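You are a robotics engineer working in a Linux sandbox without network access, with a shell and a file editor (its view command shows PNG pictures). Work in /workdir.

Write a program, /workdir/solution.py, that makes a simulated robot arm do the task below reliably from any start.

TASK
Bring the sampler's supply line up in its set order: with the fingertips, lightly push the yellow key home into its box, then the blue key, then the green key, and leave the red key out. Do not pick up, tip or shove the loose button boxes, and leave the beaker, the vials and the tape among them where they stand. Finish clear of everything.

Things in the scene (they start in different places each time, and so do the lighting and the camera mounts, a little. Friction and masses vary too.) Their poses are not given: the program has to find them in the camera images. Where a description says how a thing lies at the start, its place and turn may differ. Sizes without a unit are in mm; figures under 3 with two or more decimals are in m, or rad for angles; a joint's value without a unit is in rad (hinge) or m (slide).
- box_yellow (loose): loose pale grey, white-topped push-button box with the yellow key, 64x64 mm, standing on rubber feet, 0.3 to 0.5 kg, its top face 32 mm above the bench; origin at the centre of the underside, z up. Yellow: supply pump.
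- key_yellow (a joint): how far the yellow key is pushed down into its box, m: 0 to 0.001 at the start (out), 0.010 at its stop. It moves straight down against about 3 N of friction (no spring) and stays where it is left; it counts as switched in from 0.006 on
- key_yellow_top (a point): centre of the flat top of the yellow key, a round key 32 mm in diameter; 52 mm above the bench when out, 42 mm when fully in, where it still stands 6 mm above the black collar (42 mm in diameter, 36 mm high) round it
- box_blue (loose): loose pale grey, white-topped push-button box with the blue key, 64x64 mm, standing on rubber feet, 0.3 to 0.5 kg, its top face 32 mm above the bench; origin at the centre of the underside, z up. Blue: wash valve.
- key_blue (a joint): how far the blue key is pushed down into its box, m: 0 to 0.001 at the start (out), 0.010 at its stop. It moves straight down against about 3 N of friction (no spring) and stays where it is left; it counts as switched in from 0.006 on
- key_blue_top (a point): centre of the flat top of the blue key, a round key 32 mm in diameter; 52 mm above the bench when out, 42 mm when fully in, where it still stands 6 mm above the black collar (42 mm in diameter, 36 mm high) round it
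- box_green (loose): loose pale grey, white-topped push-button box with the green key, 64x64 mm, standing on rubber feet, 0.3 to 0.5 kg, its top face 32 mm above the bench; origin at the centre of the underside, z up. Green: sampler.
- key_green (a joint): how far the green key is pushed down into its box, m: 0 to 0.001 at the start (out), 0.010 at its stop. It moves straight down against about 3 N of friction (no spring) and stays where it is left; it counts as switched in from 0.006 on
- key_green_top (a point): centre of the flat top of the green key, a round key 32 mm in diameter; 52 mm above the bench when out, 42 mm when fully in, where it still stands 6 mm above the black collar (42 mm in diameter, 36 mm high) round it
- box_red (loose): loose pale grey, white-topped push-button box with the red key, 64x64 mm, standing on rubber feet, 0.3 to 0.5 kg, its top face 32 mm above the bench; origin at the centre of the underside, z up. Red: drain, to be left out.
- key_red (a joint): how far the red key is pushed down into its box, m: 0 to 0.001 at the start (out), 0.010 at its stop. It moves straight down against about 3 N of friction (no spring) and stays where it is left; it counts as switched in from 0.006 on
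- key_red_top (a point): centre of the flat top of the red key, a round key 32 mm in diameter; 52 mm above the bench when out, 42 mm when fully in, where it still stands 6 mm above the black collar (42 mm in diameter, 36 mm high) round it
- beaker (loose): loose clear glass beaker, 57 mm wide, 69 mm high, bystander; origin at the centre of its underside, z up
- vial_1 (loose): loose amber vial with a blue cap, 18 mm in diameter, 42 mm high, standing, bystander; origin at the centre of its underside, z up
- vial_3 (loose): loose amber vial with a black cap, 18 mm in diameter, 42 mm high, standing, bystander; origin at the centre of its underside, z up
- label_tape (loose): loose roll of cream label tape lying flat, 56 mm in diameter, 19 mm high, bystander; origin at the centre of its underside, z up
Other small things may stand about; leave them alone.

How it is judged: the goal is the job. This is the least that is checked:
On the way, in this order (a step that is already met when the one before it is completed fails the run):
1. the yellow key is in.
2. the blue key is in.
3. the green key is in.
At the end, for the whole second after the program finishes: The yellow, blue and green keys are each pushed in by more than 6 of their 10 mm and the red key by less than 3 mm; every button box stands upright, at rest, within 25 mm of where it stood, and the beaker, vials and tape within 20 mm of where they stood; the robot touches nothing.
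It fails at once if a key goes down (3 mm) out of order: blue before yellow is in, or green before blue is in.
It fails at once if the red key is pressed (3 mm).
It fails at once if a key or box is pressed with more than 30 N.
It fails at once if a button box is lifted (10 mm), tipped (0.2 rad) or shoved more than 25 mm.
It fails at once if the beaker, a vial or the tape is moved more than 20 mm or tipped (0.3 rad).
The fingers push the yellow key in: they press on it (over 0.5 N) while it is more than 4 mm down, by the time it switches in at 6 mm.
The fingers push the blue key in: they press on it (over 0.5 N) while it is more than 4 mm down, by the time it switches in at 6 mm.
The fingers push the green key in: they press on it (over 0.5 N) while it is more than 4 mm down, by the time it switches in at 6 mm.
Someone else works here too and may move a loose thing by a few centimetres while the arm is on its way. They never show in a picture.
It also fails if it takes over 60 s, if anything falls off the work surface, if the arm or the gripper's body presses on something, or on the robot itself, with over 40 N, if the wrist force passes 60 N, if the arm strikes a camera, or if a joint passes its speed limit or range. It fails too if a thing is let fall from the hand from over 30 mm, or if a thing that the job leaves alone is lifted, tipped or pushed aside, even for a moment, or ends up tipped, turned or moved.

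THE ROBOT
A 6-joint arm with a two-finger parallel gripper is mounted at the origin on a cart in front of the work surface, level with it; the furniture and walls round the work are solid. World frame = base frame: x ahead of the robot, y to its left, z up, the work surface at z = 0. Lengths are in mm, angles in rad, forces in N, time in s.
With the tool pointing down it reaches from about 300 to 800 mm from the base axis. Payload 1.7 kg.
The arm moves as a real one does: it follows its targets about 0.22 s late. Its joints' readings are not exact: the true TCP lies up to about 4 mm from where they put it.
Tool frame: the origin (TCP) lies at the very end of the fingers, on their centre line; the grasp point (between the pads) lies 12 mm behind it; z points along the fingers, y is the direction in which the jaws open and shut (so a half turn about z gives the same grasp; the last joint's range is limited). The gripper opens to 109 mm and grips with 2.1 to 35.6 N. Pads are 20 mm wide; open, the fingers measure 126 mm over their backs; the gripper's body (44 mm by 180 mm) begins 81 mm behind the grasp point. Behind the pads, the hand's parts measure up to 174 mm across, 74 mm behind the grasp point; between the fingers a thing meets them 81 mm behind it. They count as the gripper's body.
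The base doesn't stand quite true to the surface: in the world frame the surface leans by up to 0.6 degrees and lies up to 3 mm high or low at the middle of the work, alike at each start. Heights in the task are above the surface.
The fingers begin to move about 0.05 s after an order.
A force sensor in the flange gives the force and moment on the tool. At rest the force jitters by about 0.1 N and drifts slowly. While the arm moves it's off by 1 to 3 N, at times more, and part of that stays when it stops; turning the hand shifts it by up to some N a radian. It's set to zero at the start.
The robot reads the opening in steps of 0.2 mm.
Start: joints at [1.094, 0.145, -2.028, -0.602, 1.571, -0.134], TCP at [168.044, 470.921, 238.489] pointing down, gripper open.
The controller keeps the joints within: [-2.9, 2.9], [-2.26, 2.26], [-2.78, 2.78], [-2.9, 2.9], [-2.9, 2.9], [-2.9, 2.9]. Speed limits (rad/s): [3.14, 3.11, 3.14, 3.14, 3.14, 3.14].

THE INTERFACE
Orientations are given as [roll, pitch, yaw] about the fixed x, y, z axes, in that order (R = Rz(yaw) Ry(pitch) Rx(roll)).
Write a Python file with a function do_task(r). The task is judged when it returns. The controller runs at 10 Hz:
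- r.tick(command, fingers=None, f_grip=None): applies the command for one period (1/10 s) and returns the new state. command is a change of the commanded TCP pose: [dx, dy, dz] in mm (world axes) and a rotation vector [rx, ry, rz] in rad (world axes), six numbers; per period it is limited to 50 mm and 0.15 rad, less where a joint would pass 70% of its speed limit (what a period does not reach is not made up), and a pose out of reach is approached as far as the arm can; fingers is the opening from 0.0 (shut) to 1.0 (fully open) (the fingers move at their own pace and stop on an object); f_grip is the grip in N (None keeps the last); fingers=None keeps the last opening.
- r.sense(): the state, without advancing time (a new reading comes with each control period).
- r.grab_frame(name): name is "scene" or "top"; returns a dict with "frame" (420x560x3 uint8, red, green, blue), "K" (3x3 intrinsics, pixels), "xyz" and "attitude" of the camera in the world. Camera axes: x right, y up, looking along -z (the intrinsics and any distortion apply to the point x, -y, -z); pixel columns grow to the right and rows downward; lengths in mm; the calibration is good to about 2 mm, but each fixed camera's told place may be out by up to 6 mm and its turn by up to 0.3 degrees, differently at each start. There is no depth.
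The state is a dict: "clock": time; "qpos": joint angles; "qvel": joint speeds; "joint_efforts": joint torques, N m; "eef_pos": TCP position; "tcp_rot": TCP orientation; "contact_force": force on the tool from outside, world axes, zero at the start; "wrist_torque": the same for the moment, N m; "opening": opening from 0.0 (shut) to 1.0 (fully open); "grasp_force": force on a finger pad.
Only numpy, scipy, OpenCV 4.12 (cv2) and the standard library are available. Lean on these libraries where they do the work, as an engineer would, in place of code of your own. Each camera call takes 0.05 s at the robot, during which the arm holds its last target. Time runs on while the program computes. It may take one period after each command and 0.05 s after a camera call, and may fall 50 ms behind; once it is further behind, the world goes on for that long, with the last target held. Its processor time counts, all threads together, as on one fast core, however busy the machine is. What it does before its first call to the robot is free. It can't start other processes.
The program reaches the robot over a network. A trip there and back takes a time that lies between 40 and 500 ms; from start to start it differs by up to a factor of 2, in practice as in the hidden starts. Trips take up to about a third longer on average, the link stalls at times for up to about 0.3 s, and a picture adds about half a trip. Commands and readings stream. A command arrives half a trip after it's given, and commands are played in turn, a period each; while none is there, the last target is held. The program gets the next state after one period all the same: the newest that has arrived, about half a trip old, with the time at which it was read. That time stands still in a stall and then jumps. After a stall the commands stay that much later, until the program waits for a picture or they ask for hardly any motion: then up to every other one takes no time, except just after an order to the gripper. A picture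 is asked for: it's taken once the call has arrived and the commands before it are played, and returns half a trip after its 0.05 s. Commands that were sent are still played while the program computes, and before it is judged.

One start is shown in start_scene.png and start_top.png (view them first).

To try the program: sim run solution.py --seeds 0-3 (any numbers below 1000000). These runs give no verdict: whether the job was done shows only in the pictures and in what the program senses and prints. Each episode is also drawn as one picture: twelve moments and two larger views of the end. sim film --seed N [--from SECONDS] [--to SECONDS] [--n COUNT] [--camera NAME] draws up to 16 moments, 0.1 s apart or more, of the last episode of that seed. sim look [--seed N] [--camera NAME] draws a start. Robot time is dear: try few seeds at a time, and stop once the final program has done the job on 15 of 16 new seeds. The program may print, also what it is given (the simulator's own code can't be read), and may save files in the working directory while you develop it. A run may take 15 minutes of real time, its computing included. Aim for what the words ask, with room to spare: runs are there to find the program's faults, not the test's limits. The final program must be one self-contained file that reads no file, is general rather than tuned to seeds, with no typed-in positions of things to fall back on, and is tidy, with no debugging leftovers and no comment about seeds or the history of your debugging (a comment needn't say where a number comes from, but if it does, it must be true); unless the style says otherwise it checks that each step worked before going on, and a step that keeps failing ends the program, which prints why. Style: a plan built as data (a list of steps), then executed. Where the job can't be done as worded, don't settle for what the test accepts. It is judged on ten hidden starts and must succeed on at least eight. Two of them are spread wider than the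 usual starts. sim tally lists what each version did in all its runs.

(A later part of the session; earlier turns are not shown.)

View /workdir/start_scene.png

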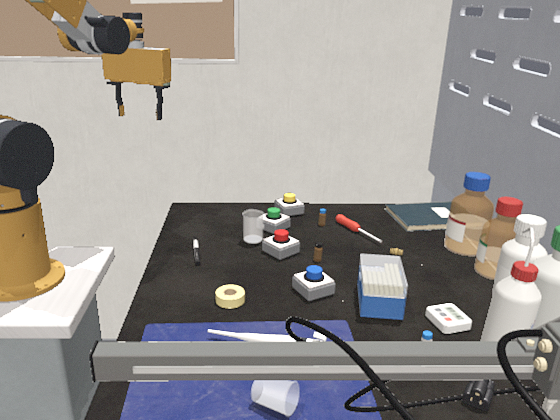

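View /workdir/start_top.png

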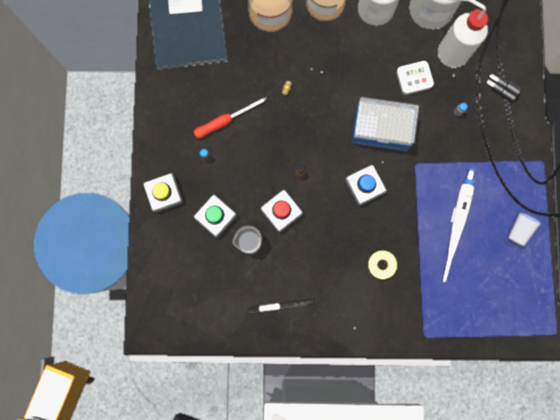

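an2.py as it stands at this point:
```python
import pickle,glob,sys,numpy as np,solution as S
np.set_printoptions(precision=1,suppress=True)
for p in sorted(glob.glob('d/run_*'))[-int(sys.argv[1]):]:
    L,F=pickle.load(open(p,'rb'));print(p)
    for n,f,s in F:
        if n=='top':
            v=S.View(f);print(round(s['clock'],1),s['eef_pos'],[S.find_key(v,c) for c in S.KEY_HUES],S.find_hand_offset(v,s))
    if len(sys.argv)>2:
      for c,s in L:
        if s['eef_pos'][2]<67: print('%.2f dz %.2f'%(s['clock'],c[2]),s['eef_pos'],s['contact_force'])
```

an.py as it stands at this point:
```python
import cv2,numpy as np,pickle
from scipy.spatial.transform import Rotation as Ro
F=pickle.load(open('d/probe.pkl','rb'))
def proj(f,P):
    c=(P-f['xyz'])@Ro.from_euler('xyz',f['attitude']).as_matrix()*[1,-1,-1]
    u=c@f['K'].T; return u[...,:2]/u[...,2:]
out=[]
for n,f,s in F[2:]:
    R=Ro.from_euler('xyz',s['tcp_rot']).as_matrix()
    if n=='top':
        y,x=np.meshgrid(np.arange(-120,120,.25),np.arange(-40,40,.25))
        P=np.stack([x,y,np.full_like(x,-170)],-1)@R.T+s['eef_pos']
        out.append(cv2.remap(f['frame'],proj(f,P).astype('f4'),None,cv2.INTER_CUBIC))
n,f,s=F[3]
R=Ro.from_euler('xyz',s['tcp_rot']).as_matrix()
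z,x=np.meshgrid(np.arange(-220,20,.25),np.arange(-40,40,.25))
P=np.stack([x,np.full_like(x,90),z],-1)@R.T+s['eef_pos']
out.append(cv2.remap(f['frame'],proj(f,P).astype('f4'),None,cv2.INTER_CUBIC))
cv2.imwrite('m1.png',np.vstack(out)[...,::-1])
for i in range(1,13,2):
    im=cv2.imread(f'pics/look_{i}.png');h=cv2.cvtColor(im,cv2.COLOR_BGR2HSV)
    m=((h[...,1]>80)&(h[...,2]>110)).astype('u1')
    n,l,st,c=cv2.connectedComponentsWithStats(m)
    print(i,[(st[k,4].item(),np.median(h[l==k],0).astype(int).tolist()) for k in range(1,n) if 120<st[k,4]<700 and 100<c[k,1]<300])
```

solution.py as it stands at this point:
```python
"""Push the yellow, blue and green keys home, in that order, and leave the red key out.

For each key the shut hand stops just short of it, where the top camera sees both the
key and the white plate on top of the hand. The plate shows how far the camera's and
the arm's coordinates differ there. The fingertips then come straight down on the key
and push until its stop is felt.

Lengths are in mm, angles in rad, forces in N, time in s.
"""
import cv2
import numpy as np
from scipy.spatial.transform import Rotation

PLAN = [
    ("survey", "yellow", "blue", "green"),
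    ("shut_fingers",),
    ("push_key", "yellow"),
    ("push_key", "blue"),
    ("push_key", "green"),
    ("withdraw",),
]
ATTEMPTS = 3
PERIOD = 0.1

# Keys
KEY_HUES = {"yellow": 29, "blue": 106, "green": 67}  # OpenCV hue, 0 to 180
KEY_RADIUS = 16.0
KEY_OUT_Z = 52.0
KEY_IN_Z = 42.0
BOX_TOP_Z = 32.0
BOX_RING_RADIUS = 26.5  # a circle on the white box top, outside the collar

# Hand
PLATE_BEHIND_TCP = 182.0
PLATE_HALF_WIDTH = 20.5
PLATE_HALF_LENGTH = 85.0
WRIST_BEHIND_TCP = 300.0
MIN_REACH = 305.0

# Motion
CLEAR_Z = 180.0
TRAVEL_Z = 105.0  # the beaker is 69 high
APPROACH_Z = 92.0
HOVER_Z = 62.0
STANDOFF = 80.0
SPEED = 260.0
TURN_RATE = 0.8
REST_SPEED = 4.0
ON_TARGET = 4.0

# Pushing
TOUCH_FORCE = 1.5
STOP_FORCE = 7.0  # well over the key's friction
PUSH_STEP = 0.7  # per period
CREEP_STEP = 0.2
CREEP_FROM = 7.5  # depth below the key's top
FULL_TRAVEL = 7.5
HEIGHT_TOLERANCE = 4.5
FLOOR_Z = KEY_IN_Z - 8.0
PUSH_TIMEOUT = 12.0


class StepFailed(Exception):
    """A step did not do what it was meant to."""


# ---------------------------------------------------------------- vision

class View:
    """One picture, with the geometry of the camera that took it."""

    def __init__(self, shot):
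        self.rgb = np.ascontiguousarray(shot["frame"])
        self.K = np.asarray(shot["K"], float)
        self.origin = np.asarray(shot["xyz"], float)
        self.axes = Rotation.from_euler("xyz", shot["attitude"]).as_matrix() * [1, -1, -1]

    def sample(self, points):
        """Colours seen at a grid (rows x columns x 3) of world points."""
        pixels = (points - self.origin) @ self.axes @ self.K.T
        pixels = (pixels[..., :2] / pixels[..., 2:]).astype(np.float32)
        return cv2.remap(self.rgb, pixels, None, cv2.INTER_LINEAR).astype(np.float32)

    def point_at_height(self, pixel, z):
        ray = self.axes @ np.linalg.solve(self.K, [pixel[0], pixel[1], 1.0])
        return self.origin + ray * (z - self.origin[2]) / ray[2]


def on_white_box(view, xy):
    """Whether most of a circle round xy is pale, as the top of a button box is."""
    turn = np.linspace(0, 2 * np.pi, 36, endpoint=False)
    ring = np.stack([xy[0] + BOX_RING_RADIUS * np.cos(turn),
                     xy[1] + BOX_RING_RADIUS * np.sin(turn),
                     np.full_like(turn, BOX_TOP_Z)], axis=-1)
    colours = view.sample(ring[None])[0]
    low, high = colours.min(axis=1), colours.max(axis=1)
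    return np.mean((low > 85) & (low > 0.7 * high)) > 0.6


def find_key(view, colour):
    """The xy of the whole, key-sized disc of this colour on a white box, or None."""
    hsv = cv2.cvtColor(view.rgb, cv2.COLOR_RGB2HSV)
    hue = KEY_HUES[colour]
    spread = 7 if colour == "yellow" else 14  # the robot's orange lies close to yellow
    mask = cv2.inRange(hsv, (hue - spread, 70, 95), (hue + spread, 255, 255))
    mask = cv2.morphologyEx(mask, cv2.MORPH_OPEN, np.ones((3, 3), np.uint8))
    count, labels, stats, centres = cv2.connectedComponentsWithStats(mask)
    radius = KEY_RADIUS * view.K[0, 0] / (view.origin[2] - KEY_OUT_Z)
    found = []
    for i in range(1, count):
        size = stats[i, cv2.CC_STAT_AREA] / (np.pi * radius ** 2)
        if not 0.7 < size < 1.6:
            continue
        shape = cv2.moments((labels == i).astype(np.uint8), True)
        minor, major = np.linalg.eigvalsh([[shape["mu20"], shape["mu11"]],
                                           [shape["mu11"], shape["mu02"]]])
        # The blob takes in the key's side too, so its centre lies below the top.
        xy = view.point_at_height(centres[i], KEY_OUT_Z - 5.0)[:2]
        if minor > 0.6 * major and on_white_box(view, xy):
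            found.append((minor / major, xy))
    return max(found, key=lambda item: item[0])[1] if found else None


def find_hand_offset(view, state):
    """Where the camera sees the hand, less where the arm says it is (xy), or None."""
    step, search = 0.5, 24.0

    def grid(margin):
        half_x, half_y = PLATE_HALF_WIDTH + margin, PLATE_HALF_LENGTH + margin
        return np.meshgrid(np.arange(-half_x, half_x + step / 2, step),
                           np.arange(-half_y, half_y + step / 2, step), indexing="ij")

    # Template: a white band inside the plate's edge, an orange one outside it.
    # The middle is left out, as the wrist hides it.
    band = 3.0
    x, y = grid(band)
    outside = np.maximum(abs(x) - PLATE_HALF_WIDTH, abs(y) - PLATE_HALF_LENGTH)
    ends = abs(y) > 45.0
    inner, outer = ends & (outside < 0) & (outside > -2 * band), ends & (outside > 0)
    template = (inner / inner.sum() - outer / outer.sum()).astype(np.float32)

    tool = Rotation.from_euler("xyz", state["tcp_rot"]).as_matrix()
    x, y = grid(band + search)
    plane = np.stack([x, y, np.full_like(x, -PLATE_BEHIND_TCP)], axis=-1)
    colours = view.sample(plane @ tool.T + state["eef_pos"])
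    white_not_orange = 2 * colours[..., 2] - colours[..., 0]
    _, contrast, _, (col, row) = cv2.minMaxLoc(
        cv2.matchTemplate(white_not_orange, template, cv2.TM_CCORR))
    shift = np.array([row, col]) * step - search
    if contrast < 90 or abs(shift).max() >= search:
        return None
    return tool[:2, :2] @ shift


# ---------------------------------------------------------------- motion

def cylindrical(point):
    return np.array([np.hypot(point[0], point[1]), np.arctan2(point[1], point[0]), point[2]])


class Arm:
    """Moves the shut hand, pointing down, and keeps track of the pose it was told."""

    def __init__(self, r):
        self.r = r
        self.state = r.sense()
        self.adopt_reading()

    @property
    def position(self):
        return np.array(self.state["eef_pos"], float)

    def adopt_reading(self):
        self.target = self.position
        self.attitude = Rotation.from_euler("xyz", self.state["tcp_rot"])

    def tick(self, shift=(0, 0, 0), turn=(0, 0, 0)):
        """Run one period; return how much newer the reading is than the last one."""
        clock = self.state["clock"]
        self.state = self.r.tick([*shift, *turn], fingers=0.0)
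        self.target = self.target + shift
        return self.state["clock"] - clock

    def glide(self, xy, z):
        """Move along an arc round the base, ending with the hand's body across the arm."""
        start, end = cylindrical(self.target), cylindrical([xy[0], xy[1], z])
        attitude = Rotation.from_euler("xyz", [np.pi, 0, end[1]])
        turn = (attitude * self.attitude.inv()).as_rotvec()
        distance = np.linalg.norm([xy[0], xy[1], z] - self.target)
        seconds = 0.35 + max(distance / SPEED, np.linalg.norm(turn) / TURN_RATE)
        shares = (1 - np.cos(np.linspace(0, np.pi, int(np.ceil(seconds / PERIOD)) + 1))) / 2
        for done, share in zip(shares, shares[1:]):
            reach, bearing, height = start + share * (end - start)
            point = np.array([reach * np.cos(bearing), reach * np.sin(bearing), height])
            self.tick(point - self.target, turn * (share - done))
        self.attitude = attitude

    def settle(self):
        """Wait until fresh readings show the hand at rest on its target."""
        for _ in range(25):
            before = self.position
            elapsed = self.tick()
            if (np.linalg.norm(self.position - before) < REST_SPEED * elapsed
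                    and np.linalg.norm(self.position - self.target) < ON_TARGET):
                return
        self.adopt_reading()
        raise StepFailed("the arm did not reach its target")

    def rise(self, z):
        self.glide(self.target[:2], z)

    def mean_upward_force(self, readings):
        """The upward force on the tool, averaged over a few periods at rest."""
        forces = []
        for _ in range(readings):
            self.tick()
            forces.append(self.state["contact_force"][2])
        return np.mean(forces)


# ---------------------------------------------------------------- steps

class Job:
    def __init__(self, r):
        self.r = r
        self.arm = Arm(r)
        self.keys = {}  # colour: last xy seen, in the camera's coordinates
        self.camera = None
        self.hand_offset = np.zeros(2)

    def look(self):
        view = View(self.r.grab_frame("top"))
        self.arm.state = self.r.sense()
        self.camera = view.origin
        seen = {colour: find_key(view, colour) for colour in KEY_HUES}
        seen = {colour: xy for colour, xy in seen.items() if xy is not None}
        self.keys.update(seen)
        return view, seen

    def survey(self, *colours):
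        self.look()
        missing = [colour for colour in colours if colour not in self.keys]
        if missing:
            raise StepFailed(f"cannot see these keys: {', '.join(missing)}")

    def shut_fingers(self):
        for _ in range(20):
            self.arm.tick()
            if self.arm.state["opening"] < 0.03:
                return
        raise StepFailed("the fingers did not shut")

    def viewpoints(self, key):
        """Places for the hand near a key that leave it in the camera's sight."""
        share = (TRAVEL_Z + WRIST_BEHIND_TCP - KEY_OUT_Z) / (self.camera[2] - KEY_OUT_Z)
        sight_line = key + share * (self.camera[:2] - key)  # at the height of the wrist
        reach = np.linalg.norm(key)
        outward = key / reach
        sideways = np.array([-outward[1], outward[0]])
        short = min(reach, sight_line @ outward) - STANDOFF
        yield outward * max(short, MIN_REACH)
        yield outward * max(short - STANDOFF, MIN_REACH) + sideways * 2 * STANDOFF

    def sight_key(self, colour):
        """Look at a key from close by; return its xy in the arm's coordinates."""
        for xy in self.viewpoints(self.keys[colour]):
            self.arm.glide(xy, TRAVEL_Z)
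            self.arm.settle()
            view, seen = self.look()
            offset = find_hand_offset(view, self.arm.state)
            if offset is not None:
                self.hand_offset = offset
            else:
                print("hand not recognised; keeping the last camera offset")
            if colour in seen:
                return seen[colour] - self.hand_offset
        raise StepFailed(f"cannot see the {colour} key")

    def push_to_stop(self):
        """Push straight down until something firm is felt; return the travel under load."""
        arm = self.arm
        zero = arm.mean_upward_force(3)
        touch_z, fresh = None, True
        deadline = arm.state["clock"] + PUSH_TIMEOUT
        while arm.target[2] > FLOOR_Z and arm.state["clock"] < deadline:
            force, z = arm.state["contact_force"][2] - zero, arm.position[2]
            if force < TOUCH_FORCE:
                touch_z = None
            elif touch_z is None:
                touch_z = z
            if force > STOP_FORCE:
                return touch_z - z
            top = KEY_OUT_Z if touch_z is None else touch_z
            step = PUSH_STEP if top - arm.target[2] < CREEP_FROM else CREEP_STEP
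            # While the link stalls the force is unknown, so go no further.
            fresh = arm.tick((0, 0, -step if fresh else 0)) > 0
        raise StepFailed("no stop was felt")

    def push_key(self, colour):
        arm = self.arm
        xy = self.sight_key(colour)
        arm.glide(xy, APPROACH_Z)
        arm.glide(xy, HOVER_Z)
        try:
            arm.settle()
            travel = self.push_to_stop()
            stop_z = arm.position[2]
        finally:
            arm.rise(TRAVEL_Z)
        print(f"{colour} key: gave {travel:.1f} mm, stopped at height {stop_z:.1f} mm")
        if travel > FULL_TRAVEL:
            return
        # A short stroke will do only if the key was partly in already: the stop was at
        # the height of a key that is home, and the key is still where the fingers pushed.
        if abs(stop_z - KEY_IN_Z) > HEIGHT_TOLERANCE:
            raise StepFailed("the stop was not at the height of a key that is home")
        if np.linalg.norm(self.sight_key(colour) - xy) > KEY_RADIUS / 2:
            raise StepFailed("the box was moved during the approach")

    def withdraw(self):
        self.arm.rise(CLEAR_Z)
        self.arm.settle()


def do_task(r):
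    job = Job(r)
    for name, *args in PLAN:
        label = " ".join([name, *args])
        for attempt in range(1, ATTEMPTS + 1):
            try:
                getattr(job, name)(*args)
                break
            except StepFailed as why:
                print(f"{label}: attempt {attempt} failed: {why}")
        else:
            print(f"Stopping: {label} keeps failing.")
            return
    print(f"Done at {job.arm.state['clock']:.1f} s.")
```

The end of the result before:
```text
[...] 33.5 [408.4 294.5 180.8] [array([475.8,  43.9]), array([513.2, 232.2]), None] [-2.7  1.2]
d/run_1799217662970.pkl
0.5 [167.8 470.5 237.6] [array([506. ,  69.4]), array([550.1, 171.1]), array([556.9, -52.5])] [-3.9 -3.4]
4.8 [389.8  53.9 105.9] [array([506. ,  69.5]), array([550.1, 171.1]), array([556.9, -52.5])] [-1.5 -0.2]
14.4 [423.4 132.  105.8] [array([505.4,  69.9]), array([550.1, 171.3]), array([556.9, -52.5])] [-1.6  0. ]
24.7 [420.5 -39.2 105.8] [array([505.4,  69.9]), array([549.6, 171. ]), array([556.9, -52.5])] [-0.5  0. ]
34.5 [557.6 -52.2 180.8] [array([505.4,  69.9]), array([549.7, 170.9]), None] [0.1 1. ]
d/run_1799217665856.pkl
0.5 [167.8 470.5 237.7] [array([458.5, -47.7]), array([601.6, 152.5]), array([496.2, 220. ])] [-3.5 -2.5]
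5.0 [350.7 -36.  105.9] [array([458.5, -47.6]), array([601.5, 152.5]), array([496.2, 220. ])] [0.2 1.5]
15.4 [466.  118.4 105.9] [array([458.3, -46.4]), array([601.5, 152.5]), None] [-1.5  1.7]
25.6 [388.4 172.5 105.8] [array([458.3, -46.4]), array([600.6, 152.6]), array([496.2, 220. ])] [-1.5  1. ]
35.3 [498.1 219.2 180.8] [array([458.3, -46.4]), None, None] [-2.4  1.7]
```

```bash
cd /workdir; python3 - <<'E'
import pickle,glob,cv2,numpy as np
rows=[]
for p in sorted(glob.glob('d/run_*'))[-6:]:
    L,F=pickle.load(open(p,'rb'))
    sc=[f['frame'][170:320,170:390,::-1] for n,f,s in F if n=='scene']
    rows.append(cv2.resize(np.hstack(sc),None,fx=2,fy=2,interpolation=cv2.INTER_CUBIC))
    q=np.array([s['qpos'] for c,s in L]);print(q.min(0).round(2),q.max(0).round(2), max(np.diff([s['clock'] for c,s in L])).round(2))
cv2.imwrite('m1.png',np.hstack([np.vstack(rows[:3]),np.vstack(rows[3:])]))
E
```

View /workdir/m1.png

```text
[-0.28  0.15 -2.53 -1.3   1.57 -0.16] [ 1.09  0.86 -1.69 -0.6   1.57 -0.1 ] 0.38
[-0.07  0.15 -2.57 -1.33  1.57 -0.17] [ 1.09  0.82 -1.78 -0.6   1.57 -0.11] 0.59
[-0.23  0.15 -2.65 -1.41  1.57 -0.18] [ 1.09  0.79 -1.88 -0.6   1.57 -0.11] 0.42
[-0.09  0.13 -2.67 -1.42  1.57 -0.18] [ 1.09  0.75 -1.99 -0.6   1.57 -0.12] 0.37
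[-0.25  0.14 -2.58 -1.34  1.57 -0.17] [ 1.09  0.77 -1.93 -0.6   1.57 -0.12] 0.42
[-0.29  0.12 -2.72 -1.48  1.57 -0.19] [ 1.09  0.83 -1.77 -0.6   1.57 -0.11] 0.42
```

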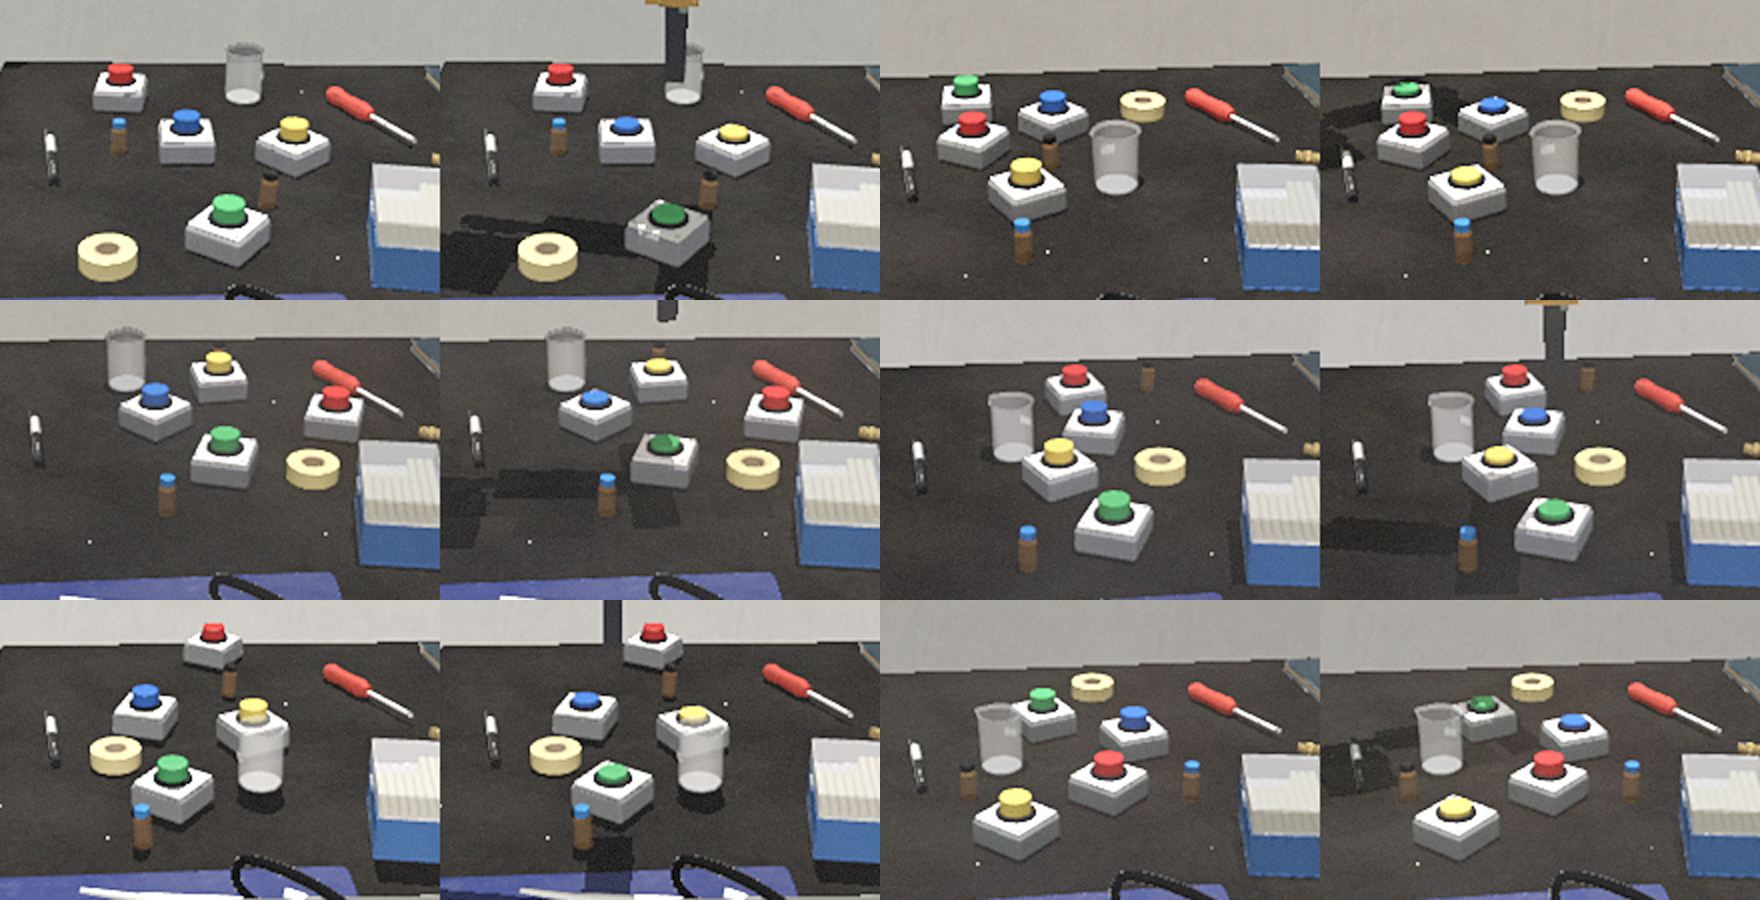

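```bash
cd /workdir; python3 - <<'E'
import pickle,glob,cv2,numpy as np,solution as S
from scipy.optimize import least_squares
X=[];ims=[]
for p in sorted(glob.glob('d/run_*')):
    L,F=pickle.load(open(p,'rb'))
    X+=[(np.hypot(*s['eef_pos'][:2]),s['eef_pos'][2],s['qpos'][2]) for c,s in L]
    T=[(f,s) for n,f,s in F if n=='top']
    v0=S.View(T[0][0]);K={c:S.find_key(v0,c) for c in S.KEY_HUES}
    row=[]
    for (f,s),c in list(zip(T[1:4],K))+[(T[4],'yellow'),(T[4],'blue')]:
        v=S.View(f);y,x=np.meshgrid(np.arange(100,-100,-1.),np.arange(100,-100,-1.))
        im=v.sample(np.stack([x+K[c][0],y+K[c][1],x*0+50],-1)).astype('u1');row.append(im)
        print(c,cv2.cvtColor(im,cv2.COLOR_RGB2HSV)[92:108,92:108].reshape(-1,3).min(0),im[100,74],end=' | ')
    print();ims.append(np.vstack(row))
cv2.imwrite('m1.png',np.hstack(ims)[...,::-1])
X=np.array(X)
f=lambda p,r,z:((r-p[0])**2+(z-p[1])**2-p[2]*1e3)/(p[3]*1e3)
o=least_squares(lambda p:f(p,X[:,0],X[:,1])-np.cos(X[:,2]),[170,0,250,250]);print(o.x,abs(o.fun).max())
for z in(40,62,105,150,200): print(z,[(r,round(float(np.arccos(np.clip(f(o.x,r,z),-1,1))),2)) for r in(280,300,320,340,360,380)])
E
```

View /workdir/m1.png

```text
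yellow [ 30 157 247] [249 249 244] | blue [105 161 244] [247 247 246] | green [ 66 149 225] [248 248 246] | yellow [ 30 154 247] [249 249 246] | blue [  0  34 131] [190 189 168] | 
yellow [ 30 123 247] [247 247 247] | blue [102 118 246] [248 248 248] | green [ 69 121 240] [248 248 248] | yellow [ 29 127 247] [247 247 247] | blue [103 120 245] [248 248 248] | 
yellow [ 30 153 247] [247 247 248] | blue [100 142 247] [247 247 247] | green [ 69 137 241] [248 248 248] | yellow [ 30 152 247] [247 248 248] | blue [100 141 247] [247 247 247] | 
yellow [ 30 162 247] [247 247 247] | blue [106 149 243] [248 248 248] | green [ 67 144 216] [248 248 248] | yellow [ 29 169 247] [247 247 247] | blue [107 156 237] [248 248 248] | 
yellow [ 30 124 247] [247 248 248] | blue [102 142 247] [247 247 247] | green [ 69 108 245] [244 245 247] | yellow [ 30 130 246] [247 247 248] | blue [103 147 246] [246 247 248] | 
yellow [ 30 121 246] [247 246 247] | blue [105 137 246] [247 247 247] | green [ 69 123 240] [247 247 247] | yellow [ 30 129 245] [245 245 245] | blue [106 143 245] [246 246 246] | 
yellow [ 30 138 247] [248 248 248] | blue [105 161 246] [247 247 247] | green [ 69 130 243] [247 247 247] | yellow [ 30 148 246] [247 247 247] | blue [  0   0 192] [246 246 246] | 
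[206.38929998  45.26136764 215.84811254 209.35974409] 0.008795995087079896
40 [(280, 3.14), (300, 2.99), (320, 2.89), (340, 2.81), (360, 2.73), (380, 2.66)]
62 [(280, 3.14), (300, 2.99), (320, 2.89), (340, 2.81), (360, 2.73), (380, 2.66)]
105 [(280, 2.99), (300, 2.9), (320, 2.83), (340, 2.76), (360, 2.69), (380, 2.63)]
150 [(280, 2.83), (300, 2.78), (320, 2.73), (340, 2.68), (360, 2.62), (380, 2.56)]
200 [(280, 2.67), (300, 2.64), (320, 2.6), (340, 2.55), (360, 2.5), (380, 2.45)]
```

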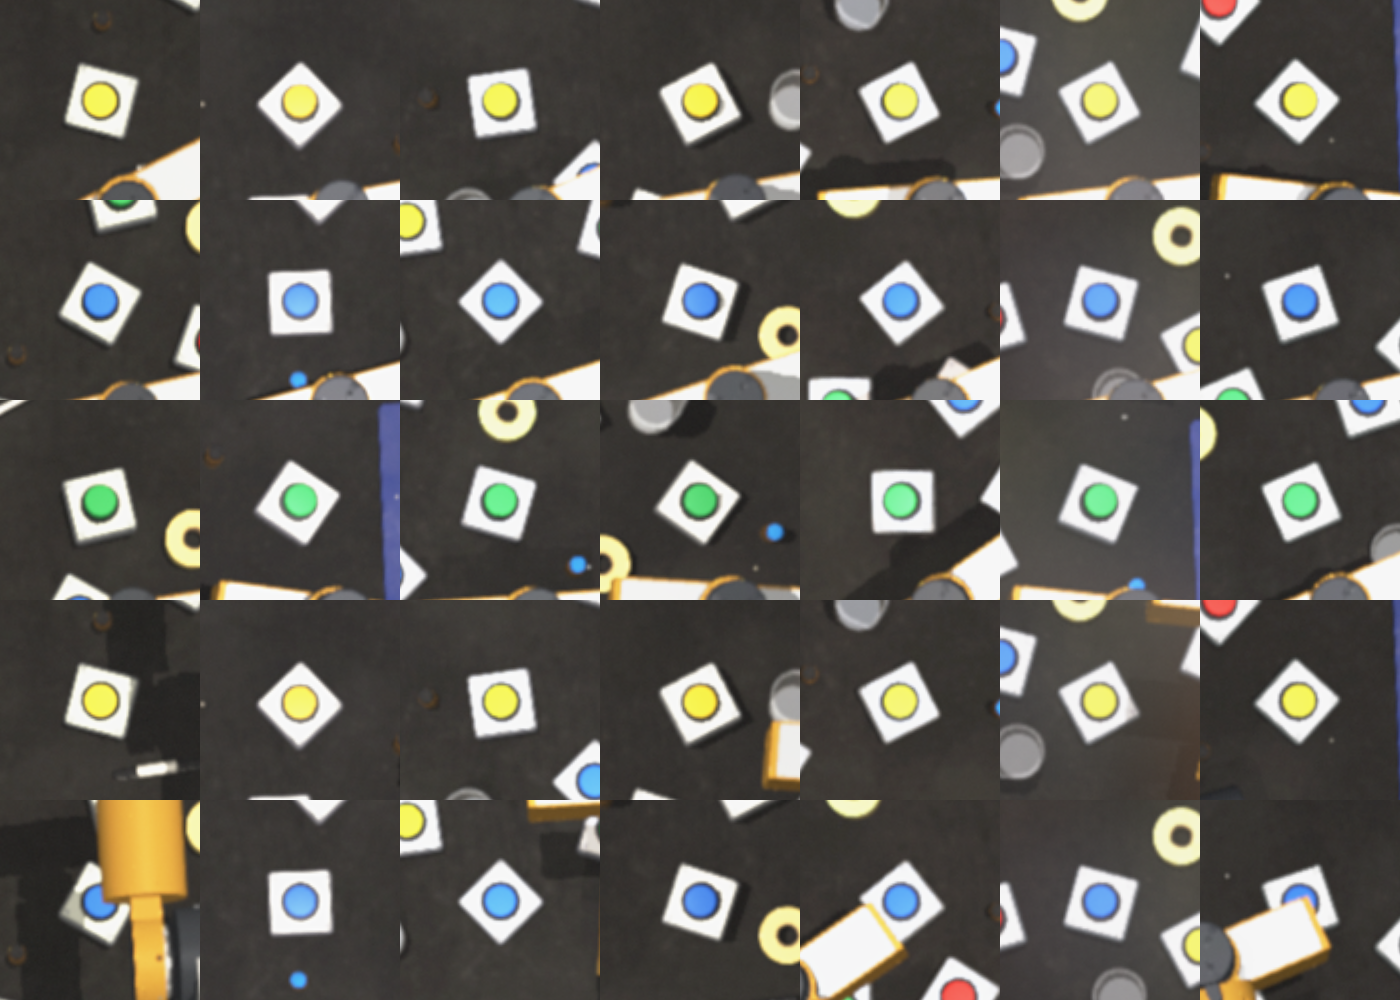

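```bash
cd /workdir; sed -i 's/^MIN_REACH = 305.0/MIN_REACH = 350.0  # any closer and the elbow nears its limit/; s/(hue - spread, 70, 95)/(hue - spread, 60, 65)/; s/spread = 7 if/spread = 8 if/; s/(low > 85) & (low > 0.7 \* high)/(low > 75) \& (low > 0.65 * high)/' solution.py
for s in $(seq 100 139); do sim look --seed $s --camera top; done | awk '{print $2}' > looks.txt
python3 - <<'E'
import pickle,glob,cv2,numpy as np,solution as S
np.set_printoptions(precision=1,suppress=True)
F=pickle.load(open('d/probe.pkl','rb'));f=dict(F[0][1])
print('shadowed yellow',cv2.cvtColor(F[2][1]['frame'],cv2.COLOR_RGB2HSV)[259,232])
P=[];miss=0
for p in open('looks.txt').read().split():
    im=cv2.imread(p)[...,::-1]
    ref=None
    for g in ([1,1,1],[.45,.45,.45],[1.2,1.2,1.2],[1,.92,.8],[.82,.92,1]):
        f['frame']=np.clip(im*np.array(g),0,255).astype('u1');v=S.View(f)
        k=[S.find_key(v,c) for c in S.KEY_HUES]
        if any(x is None for x in k): print(p,g,k);continue
        if ref is None: ref=np.array(k);P+=k
        elif abs(ref-k).max()>2: print('dev',p,g,ref-k)
P=np.array(P);r=np.hypot(*P.T);print(len(P),P.min(0),P.max(0),np.sort(r)[:5],r.max())
E
```

```text
shadowed yellow [ 24 184 215]
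/workdir/pics/look_22.png [0.82, 0.92, 1] [None, array([476.6, 384.1]), array([496.7, -25.8])]
/workdir/pics/look_24.png [0.45, 0.45, 0.45] [array([391.2,  97.1]), array([ 434. , -103.9]), None]
/workdir/pics/look_32.png [0.82, 0.92, 1] [None, array([523.9,  48.8]), array([371. , 327.8])]
120 [ 328.5 -102.8] [691.1 401.4] [393.9 396.4 403.4 403.5 415.6] 695.5796003563158
```

```bash
cd /workdir; python3 - <<'E'
s=open('solution.py').read()
def rep(a,b,new):
    global s
    i=s.index(a);j=s.index(b,i);s=s[:i]+new+s[j:]
s=s.replace('KEY_HUES = {"yellow": 29, "blue": 106, "green": 67}  # OpenCV hue, 0 to 180','KEY_HUES = {"yellow": (21, 44), "blue": (92, 120), "green": (52, 84)}  # OpenCV, 0 to 180')
rep('    hue = KEY_HUES','    mask = cv2.morph','''    low_hue, high_hue = KEY_HUES[colour]
    mask = cv2.inRange(hsv, (low_hue, 60, 65), (high_hue, 255, 255))
''')
rep('        reach = np.linalg.norm(key)','    def sight_key','''        reach, bearing = np.linalg.norm(key), np.arctan2(key[1], key[0])
        short = min(reach, sight_line @ key / reach) - STANDOFF
        bearings = [bearing, bearing + SIDESTEP / reach]
        if short < MIN_REACH - 15.0:  # no room in front of the key, only beside it
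            del bearings[0]
        return [max(short, MIN_REACH) * np.array([np.cos(b), np.sin(b)]) for b in bearings]

''')
s=s.replace('STANDOFF = 80.0\n','STANDOFF = 80.0\nSIDESTEP = 180.0\n')
open('solution.py','w').write(s)
E
cat > fault.txt <<'E'

PLAN=PLAN[:3]+[("push_key","yellow")]+PLAN[3:]
_sk=Job.sight_key;_n=[0]
def sk(self,c):
    xy=_sk(self,c);_n[0]+=1
    print('sight',c,xy.round(1),self.hand_offset.round(1),self.arm.position.round(),round(self.arm.state['clock'],1))
    if c=='blue' and not hasattr(self,'f'):
        self.f=1;return xy+[-27,0]
    return xy
Job.sight_key=sk
E
cat solution.py fault.txt wrap.txt > dev.py
python3 - <<'E'
import pickle,glob,cv2,numpy as np,solution as S
F=pickle.load(open('d/probe.pkl','rb'));f=dict(F[0][1])
for i,p in enumerate(open('looks.txt').read().split()):
    im=cv2.imread(p)[...,::-1]
    for g in ([1,1,1],[.55,.55,.55],[1.2,1.2,1.2],[1,.92,.8],[.82,.92,1]):
        f['frame']=np.clip(im*np.array(g),0,255).astype('u1');v=S.View(f)
        k=[S.find_key(v,c) for c in S.KEY_HUES]
        if any(x is None for x in k): print(p,g,k)
        elif g==[1,1,1] and np.hypot(*np.array(k).T).min()<410: print(100+i,np.round(k).tolist())
E
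```

```text
106 [[639.0, 159.0], [544.0, -58.0], [389.0, 64.0]]
111 [[392.0, 97.0], [434.0, -103.0], [588.0, 55.0]]
112 [[503.0, 156.0], [396.0, 17.0], [381.0, 319.0]]
114 [[642.0, 91.0], [436.0, 338.0], [403.0, -14.0]]
```

```bash
cd /workdir; sim run dev.py --seeds 111; python3 an2.py 1
```

```text
seed 111: ran (59.59 s)
  peaks (forces smoothed over 0.04 s; joint_speed as a share of its limit): {'wrist_N': 14.25, 'joint_speed': 0.25}
  printed:
    sight yellow [426.5 113.1] [-1.4 -2.4] [339.  89. 106.] 4.3
    yellow key: gave 10.4 mm, stopped at height 40.3 mm
    sight yellow [426.2 113.1] [-1.4 -2.4] [339.  89. 106.] 13.9
    yellow key: gave 0.2 mm, stopped at height 40.3 mm
    sight yellow [426.7 113.2] [-1.4 -2.4] [339.  89. 106.] 24.1
    sight blue [467.8 -86.5] [-1.8 -1.7] [354. -66. 106.] 26.0
    push_key blue: attempt 1 failed: no stop was felt
    sight blue [467.3 -86.4] [-1.4 -1.8] [354. -67. 106.] 38.5
    blue key: gave 10.2 mm, stopped at height 39.8 mm
    sight green [623.   69.6] [-1.8 -2.2] [479.  52. 106.] 48.5
    green key: gave 10.1 mm, stopped at height 40.6 mm
    Done at 57.8 s.
seed 111 drawn, picture: /workdir/pics/film_9_111.png
1 run
d/run_1799217939955.pkl
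0.4 [167.8 470.5 237.7] [array([425. , 110.5]), array([465.9, -88.2]), array([621.2,  67.2])] None
4.3 [339.   88.7 106. ] [array([425.1, 110.7]), array([465.9, -88.2]), array([621.2,  67.3])] [-1.4 -2.4]
13.9 [338.9  88.6 105.8] [array([424.8, 110.6]), array([465.9, -88.2]), array([621.2,  67.2])] [-1.4 -2.4]
24.1 [338.9  88.6 105.8] [array([425.2, 110.8]), array([465.9, -88.2]), array([621.2,  67.2])] [-1.4 -2.4]
26.0 [353.9 -66.4 105.9] [array([425.2, 111. ]), array([465.9, -88.2]), array([621.2,  67.4])] [-1.8 -1.7]
38.5 [353.9 -66.6 105.8] [array([425.2, 111.1]), array([466. , -88.2]), array([621.1,  67.4])] [-1.4 -1.8]
48.5 [478.6  52.2 105.9] [array([425.2, 111.1]), array([465.7, -88. ]), array([621.2,  67.4])] [-1.8 -2.2]
58.2 [623.1  70.  180.7] [array([425.3, 110.8]), None, None] [-1.8 -2.2]
```

```bash
cd /workdir; python3 - <<'E'
s=open('solution.py').read()
s=s.replace('''        for xy in self.viewpoints(self.keys[colour]):
''','''        expected = self.keys[colour]
        for xy in self.viewpoints(expected):
''').replace('''            if colour in seen:
''','''            if colour in seen:
                moved = np.linalg.norm(seen[colour] - expected)
                if moved > KEY_RADIUS / 2:
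                    print(f"the {colour} box has moved {moved:.0f} mm; aiming at its new place")
''')
open('solution.py','w').write(s)
E
cat > fault.txt <<'E'

_vp=Job.viewpoints
Job.viewpoints=lambda s,k:_vp(s,k)[-1:]
E
cat solution.py fault.txt wrap.txt > dev.py; sim run dev.py --seeds 112; python3 an2.py 1
```

```text
seed 112: ran (37.26 s)
  peaks (forces smoothed over 0.04 s; joint_speed as a share of its limit): {'wrist_N': 13.12, 'joint_speed': 0.28}
  printed:
    yellow key: gave 10.3 mm, stopped at height 40.7 mm
    blue key: gave 9.9 mm, stopped at height 40.0 mm
    green key: gave 9.4 mm, stopped at height 40.9 mm
    Done at 35.3 s.
seed 112 drawn, picture: /workdir/pics/film_10_112.png
1 run
d/run_1799218001049.pkl
0.4 [167.8 470.5 237.7] [array([541.9, 182.9]), array([433.6,  41.2]), array([416.3, 347.6])] [-3.4  3.9]
3.9 [353.  263.4 106. ] [array([541.7, 182.8]), array([433.6,  41.2]), array([416.4, 347.7])] [-2.6  6.8]
14.4 [306.1 170.6 105.8] [array([540.9, 182.7]), array([433.6,  41.2]), array([416.3, 347.6])] [-1.9  6.4]
25.7 [213.9 354.2 105.8] [array([541.2, 182.7]), array([433.3,  41.6]), array([416.3, 347.6])] [-2.1  4.2]
35.9 [418.6 343.8 180.8] [array([540.9, 182.7]), array([433.3,  41.6]), None] [-2.9  6.7]
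```

```bash
cd /workdir; cat solution.py; sim run solution.py --seeds 2001-2008
```

```text
"""Push the yellow, blue and green keys home, in that order, and leave the red key out.

For each key the shut hand stops just short of it, where the top camera sees both the
key and the white plate on top of the hand. The plate shows how far the camera's and
the arm's coordinates differ there. The fingertips then come straight down on the key
and push until its stop is felt.

Lengths are in mm, angles in rad, forces in N, time in s.
"""
import cv2
import numpy as np
from scipy.spatial.transform import Rotation

PLAN = [
    ("survey", "yellow", "blue", "green"),
    ("shut_fingers",),
    ("push_key", "yellow"),
    ("push_key", "blue"),
    ("push_key", "green"),
    ("withdraw",),
]
ATTEMPTS = 3
PERIOD = 0.1

# Keys
KEY_HUES = {"yellow": (21, 44), "blue": (92, 120), "green": (52, 84)}  # OpenCV, 0 to 180
KEY_RADIUS = 16.0
KEY_OUT_Z = 52.0
KEY_IN_Z = 42.0
BOX_TOP_Z = 32.0
BOX_RING_RADIUS = 26.5  # a circle on the white box top, outside the collar

# Hand
PLATE_BEHIND_TCP = 182.0
PLATE_HALF_WIDTH = 20.5
PLATE_HALF_LENGTH = 85.0
WRIST_BEHIND_TCP = 300.0
MIN_REACH = 350.0  # any closer and the elbow nears its limit

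# Motion
CLEAR_Z = 180.0
TRAVEL_Z = 105.0  # the beaker is 69 high
APPROACH_Z = 92.0
HOVER_Z = 62.0
STANDOFF = 80.0
SIDESTEP = 180.0
SPEED = 260.0
TURN_RATE = 0.8
REST_SPEED = 4.0
ON_TARGET = 4.0

# Pushing
TOUCH_FORCE = 1.5
STOP_FORCE = 7.0  # well over the key's friction
PUSH_STEP = 0.7  # per period
CREEP_STEP = 0.2
CREEP_FROM = 7.5  # depth below the key's top
FULL_TRAVEL = 7.5
HEIGHT_TOLERANCE = 4.5
FLOOR_Z = KEY_IN_Z - 8.0
PUSH_TIMEOUT = 12.0


class StepFailed(Exception):
    """A step did not do what it was meant to."""


# ---------------------------------------------------------------- vision

class View:
    """One picture, with the geometry of the camera that took it."""

    def __init__(self, shot):
        self.rgb = np.ascontiguousarray(shot["frame"])
        self.K = np.asarray(shot["K"], float)
        self.origin = np.asarray(shot["xyz"], float)
        self.axes = Rotation.from_euler("xyz", shot["attitude"]).as_matrix() * [1, -1, -1]

    def sample(self, points):
        """Colours seen at a grid (rows x columns x 3) of world points."""
        pixels = (points - self.origin) @ self.axes @ self.K.T
        pixels = (pixels[..., :2] / pixels[..., 2:]).astype(np.float32)
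        return cv2.remap(self.rgb, pixels, None, cv2.INTER_LINEAR).astype(np.float32)

    def point_at_height(self, pixel, z):
        ray = self.axes @ np.linalg.solve(self.K, [pixel[0], pixel[1], 1.0])
        return self.origin + ray * (z - self.origin[2]) / ray[2]


def on_white_box(view, xy):
    """Whether most of a circle round xy is pale, as the top of a button box is."""
    turn = np.linspace(0, 2 * np.pi, 36, endpoint=False)
    ring = np.stack([xy[0] + BOX_RING_RADIUS * np.cos(turn),
                     xy[1] + BOX_RING_RADIUS * np.sin(turn),
                     np.full_like(turn, BOX_TOP_Z)], axis=-1)
    colours = view.sample(ring[None])[0]
    low, high = colours.min(axis=1), colours.max(axis=1)
    return np.mean((low > 75) & (low > 0.65 * high)) > 0.6


def find_key(view, colour):
    """The xy of the whole, key-sized disc of this colour on a white box, or None."""
    hsv = cv2.cvtColor(view.rgb, cv2.COLOR_RGB2HSV)
    low_hue, high_hue = KEY_HUES[colour]
    mask = cv2.inRange(hsv, (low_hue, 60, 65), (high_hue, 255, 255))
    mask = cv2.morphologyEx(mask, cv2.MORPH_OPEN, np.ones((3, 3), np.uint8))
    count, labels, stats, centres = cv2.connectedComponentsWithStats(mask)
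    radius = KEY_RADIUS * view.K[0, 0] / (view.origin[2] - KEY_OUT_Z)
    found = []
    for i in range(1, count):
        size = stats[i, cv2.CC_STAT_AREA] / (np.pi * radius ** 2)
        if not 0.7 < size < 1.6:
            continue
        shape = cv2.moments((labels == i).astype(np.uint8), True)
        minor, major = np.linalg.eigvalsh([[shape["mu20"], shape["mu11"]],
                                           [shape["mu11"], shape["mu02"]]])
        # The blob takes in the key's side too, so its centre lies below the top.
        xy = view.point_at_height(centres[i], KEY_OUT_Z - 5.0)[:2]
        if minor > 0.6 * major and on_white_box(view, xy):
            found.append((minor / major, xy))
    return max(found, key=lambda item: item[0])[1] if found else None


def find_hand_offset(view, state):
    """Where the camera sees the hand, less where the arm says it is (xy), or None."""
    step, search = 0.5, 24.0

    def grid(margin):
        half_x, half_y = PLATE_HALF_WIDTH + margin, PLATE_HALF_LENGTH + margin
        return np.meshgrid(np.arange(-half_x, half_x + step / 2, step),
                           np.arange(-half_y, half_y + step / 2, step), indexing="ij")

    # Template: a white band inside the plate's edge, an orange one outside it.
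    # The middle is left out, as the wrist hides it.
    band = 3.0
    x, y = grid(band)
    outside = np.maximum(abs(x) - PLATE_HALF_WIDTH, abs(y) - PLATE_HALF_LENGTH)
    ends = abs(y) > 45.0
    inner, outer = ends & (outside < 0) & (outside > -2 * band), ends & (outside > 0)
    template = (inner / inner.sum() - outer / outer.sum()).astype(np.float32)

    tool = Rotation.from_euler("xyz", state["tcp_rot"]).as_matrix()
    x, y = grid(band + search)
    plane = np.stack([x, y, np.full_like(x, -PLATE_BEHIND_TCP)], axis=-1)
    colours = view.sample(plane @ tool.T + state["eef_pos"])
    white_not_orange = 2 * colours[..., 2] - colours[..., 0]
    _, contrast, _, (col, row) = cv2.minMaxLoc(
        cv2.matchTemplate(white_not_orange, template, cv2.TM_CCORR))
    shift = np.array([row, col]) * step - search
    if contrast < 90 or abs(shift).max() >= search:
        return None
    return tool[:2, :2] @ shift


# ---------------------------------------------------------------- motion

def cylindrical(point):
    return np.array([np.hypot(point[0], point[1]), np.arctan2(point[1], point[0]), point[2]])


class Arm:
    """Moves the shut hand, pointing down, and keeps track of the pose it was told."""

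    def __init__(self, r):
        self.r = r
        self.state = r.sense()
        self.adopt_reading()

    @property
    def position(self):
        return np.array(self.state["eef_pos"], float)

    def adopt_reading(self):
        self.target = self.position
        self.attitude = Rotation.from_euler("xyz", self.state["tcp_rot"])

    def tick(self, shift=(0, 0, 0), turn=(0, 0, 0)):
        """Run one period; return how much newer the reading is than the last one."""
        clock = self.state["clock"]
        self.state = self.r.tick([*shift, *turn], fingers=0.0)
        self.target = self.target + shift
        return self.state["clock"] - clock

    def glide(self, xy, z):
        """Move along an arc round the base, ending with the hand's body across the arm."""
        start, end = cylindrical(self.target), cylindrical([xy[0], xy[1], z])
        attitude = Rotation.from_euler("xyz", [np.pi, 0, end[1]])
        turn = (attitude * self.attitude.inv()).as_rotvec()
        distance = np.linalg.norm([xy[0], xy[1], z] - self.target)
        seconds = 0.35 + max(distance / SPEED, np.linalg.norm(turn) / TURN_RATE)
        shares = (1 - np.cos(np.linspace(0, np.pi, int(np.ceil(seconds / PERIOD)) + 1))) / 2
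        for done, share in zip(shares, shares[1:]):
            reach, bearing, height = start + share * (end - start)
            point = np.array([reach * np.cos(bearing), reach * np.sin(bearing), height])
            self.tick(point - self.target, turn * (share - done))
        self.attitude = attitude

    def settle(self):
        """Wait until fresh readings show the hand at rest on its target."""
        for _ in range(25):
            before = self.position
            elapsed = self.tick()
            if (np.linalg.norm(self.position - before) < REST_SPEED * elapsed
                    and np.linalg.norm(self.position - self.target) < ON_TARGET):
                return
        self.adopt_reading()
        raise StepFailed("the arm did not reach its target")

    def rise(self, z):
        self.glide(self.target[:2], z)

    def mean_upward_force(self, readings):
        """The upward force on the tool, averaged over a few periods at rest."""
        forces = []
        for _ in range(readings):
            self.tick()
            forces.append(self.state["contact_force"][2])
        return np.mean(forces)


# ---------------------------------------------------------------- steps

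class Job:
    def __init__(self, r):
        self.r = r
        self.arm = Arm(r)
        self.keys = {}  # colour: last xy seen, in the camera's coordinates
        self.camera = None
        self.hand_offset = np.zeros(2)

    def look(self):
        view = View(self.r.grab_frame("top"))
        self.arm.state = self.r.sense()
        self.camera = view.origin
        seen = {colour: find_key(view, colour) for colour in KEY_HUES}
        seen = {colour: xy for colour, xy in seen.items() if xy is not None}
        self.keys.update(seen)
        return view, seen

    def survey(self, *colours):
        self.look()
        missing = [colour for colour in colours if colour not in self.keys]
        if missing:
            raise StepFailed(f"cannot see these keys: {', '.join(missing)}")

    def shut_fingers(self):
        for _ in range(20):
            self.arm.tick()
            if self.arm.state["opening"] < 0.03:
                return
        raise StepFailed("the fingers did not shut")

    def viewpoints(self, key):
        """Places for the hand near a key that leave it in the camera's sight."""
        share = (TRAVEL_Z + WRIST_BEHIND_TCP - KEY_OUT_Z) / (self.camera[2] - KEY_OUT_Z)
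        sight_line = key + share * (self.camera[:2] - key)  # at the height of the wrist
        reach, bearing = np.linalg.norm(key), np.arctan2(key[1], key[0])
        short = min(reach, sight_line @ key / reach) - STANDOFF
        bearings = [bearing, bearing + SIDESTEP / reach]
        if short < MIN_REACH - 15.0:  # no room in front of the key, only beside it
            del bearings[0]
        return [max(short, MIN_REACH) * np.array([np.cos(b), np.sin(b)]) for b in bearings]

    def sight_key(self, colour):
        """Look at a key from close by; return its xy in the arm's coordinates."""
        expected = self.keys[colour]
        for xy in self.viewpoints(expected):
            self.arm.glide(xy, TRAVEL_Z)
            self.arm.settle()
            view, seen = self.look()
            offset = find_hand_offset(view, self.arm.state)
            if offset is not None:
                self.hand_offset = offset
            else:
                print("hand not recognised; keeping the last camera offset")
            if colour in seen:
                moved = np.linalg.norm(seen[colour] - expected)
                if moved > KEY_RADIUS / 2:
                    print(f"the {colour} box has moved {moved:.0f} mm; aiming at its new place")
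                return seen[colour] - self.hand_offset
        raise StepFailed(f"cannot see the {colour} key")

    def push_to_stop(self):
        """Push straight down until something firm is felt; return the travel under load."""
        arm = self.arm
        zero = arm.mean_upward_force(3)
        touch_z, fresh = None, True
        deadline = arm.state["clock"] + PUSH_TIMEOUT
        while arm.target[2] > FLOOR_Z and arm.state["clock"] < deadline:
            force, z = arm.state["contact_force"][2] - zero, arm.position[2]
            if force < TOUCH_FORCE:
                touch_z = None
            elif touch_z is None:
                touch_z = z
            if force > STOP_FORCE:
                return touch_z - z
            top = KEY_OUT_Z if touch_z is None else touch_z
            step = PUSH_STEP if top - arm.target[2] < CREEP_FROM else CREEP_STEP
            # While the link stalls the force is unknown, so go no further.
            fresh = arm.tick((0, 0, -step if fresh else 0)) > 0
        raise StepFailed("no stop was felt")

    def push_key(self, colour):
        arm = self.arm
        xy = self.sight_key(colour)
        arm.glide(xy, APPROACH_Z)
        arm.glide(xy, HOVER_Z)
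        try:
            arm.settle()
            travel = self.push_to_stop()
            stop_z = arm.position[2]
        finally:
            arm.rise(TRAVEL_Z)
        print(f"{colour} key: gave {travel:.1f} mm, stopped at height {stop_z:.1f} mm")
        if travel > FULL_TRAVEL:
            return
        # A short stroke will do only if the key was partly in already: the stop was at
        # the height of a key that is home, and the key is still where the fingers pushed.
        if abs(stop_z - KEY_IN_Z) > HEIGHT_TOLERANCE:
            raise StepFailed("the stop was not at the height of a key that is home")
        if np.linalg.norm(self.sight_key(colour) - xy) > KEY_RADIUS / 2:
            raise StepFailed("the box was moved during the approach")

    def withdraw(self):
        self.arm.rise(CLEAR_Z)
        self.arm.settle()


def do_task(r):
    job = Job(r)
    for name, *args in PLAN:
        label = " ".join([name, *args])
        for attempt in range(1, ATTEMPTS + 1):
            try:
                getattr(job, name)(*args)
                break
            except StepFailed as why:
                print(f"{label}: attempt {attempt} failed: {why}")
        else:
            print(f"Stopping: {label} keeps failing.")
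            return
    print(f"Done at {job.arm.state['clock']:.1f} s.")
seed 2001: ran (37.59 s)
  peaks (forces smoothed over 0.04 s; joint_speed as a share of its limit): {'wrist_N': 13.58, 'joint_speed': 0.29}
  printed:
    yellow key: gave 9.4 mm, stopped at height 40.1 mm
    blue key: gave 9.7 mm, stopped at height 41.2 mm
    green key: gave 7.2 mm, stopped at height 41.0 mm
    Done at 36.1 s.
seed 2002: ran (33.31 s)
  peaks (forces smoothed over 0.04 s; joint_speed as a share of its limit): {'wrist_N': 12.9, 'joint_speed': 0.26}
  printed:
    yellow key: gave 9.7 mm, stopped at height 40.8 mm
    blue key: gave 10.1 mm, stopped at height 40.4 mm
    green key: gave 9.9 mm, stopped at height 41.0 mm
    Done at 31.9 s.
seed 2003: ran (34.65 s)
  peaks (forces smoothed over 0.04 s; joint_speed as a share of its limit): {'wrist_N': 11.25, 'joint_speed': 0.31}
  printed:
    yellow key: gave 9.1 mm, stopped at height 40.2 mm
    blue key: gave 9.8 mm, stopped at height 41.4 mm
    green key: gave 10.1 mm, stopped at height 41.0 mm
    Done at 33.1 s.
seed 2004: ran (33.3 s)
  peaks (forces smoothed over 0.04 s; joint_speed as a share of its limit): {'wrist_N': 11.35, 'joint_speed': 0.25}
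  printed:
    yellow key: gave 9.3 mm, stopped at height 40.5 mm
    blue key: gave 9.9 mm, stopped at height 40.6 mm
    green key: gave 10.1 mm, stopped at height 41.1 mm
    Done at 31.9 s.
seed 2005: ran (34.04 s)
  peaks (forces smoothed over 0.04 s; joint_speed as a share of its limit): {'wrist_N': 10.44, 'joint_speed': 0.31}
  printed:
    yellow key: gave 9.4 mm, stopped at height 40.4 mm
    blue key: gave 9.4 mm, stopped at height 41.2 mm
    green key: gave 9.9 mm, stopped at height 40.9 mm
    Done at 32.6 s.
seed 2006: ran (35.03 s)
  peaks (forces smoothed over 0.04 s; joint_speed as a share of its limit): {'wrist_N': 11.82, 'joint_speed': 0.25}
  printed:
    yellow key: gave 9.7 mm, stopped at height 40.8 mm
    blue key: gave 10.1 mm, stopped at height 40.6 mm
    green key: gave 9.9 mm, stopped at height 40.6 mm
    Done at 33.6 s.
seed 2007: ran (35.13 s)
  peaks (forces smoothed over 0.04 s; joint_speed as a share of its limit): {'wrist_N': 11.68, 'joint_speed': 0.24}
  printed:
    yellow key: gave 9.4 mm, stopped at height 40.4 mm
    blue key: gave 10.1 mm, stopped at height 41.0 mm
    green key: gave 10.0 mm, stopped at height 40.2 mm
    Done at 33.7 s.
seed 2008: ran (34.57 s)
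  peaks (forces smoothed over 0.04 s; joint_speed as a share of its limit): {'wrist_N': 13.33, 'joint_speed': 0.23}
  printed:
    yellow key: gave 9.4 mm, stopped at height 40.6 mm
    blue key: gave 8.9 mm, stopped at height 40.2 mm
    green key: gave 9.5 mm, stopped at height 40.2 mm
    Done at 33.1 s.
seed 2001 drawn, picture: /workdir/pics/film_18_2001.png
seed 2002 drawn, picture: /workdir/pics/film_18_2002.png
seed 2003 drawn, picture: /workdir/pics/film_18_2003.png
seed 2004 drawn, picture: /workdir/pics/film_18_2004.png
seed 2005 drawn, picture: /workdir/pics/film_18_2005.png
seed 2006 drawn, picture: /workdir/pics/film_18_2006.png
seed 2007 drawn, picture: /workdir/pics/film_18_2007.png
seed 2008 drawn, picture: /workdir/pics/film_18_2008.png
8 run
```

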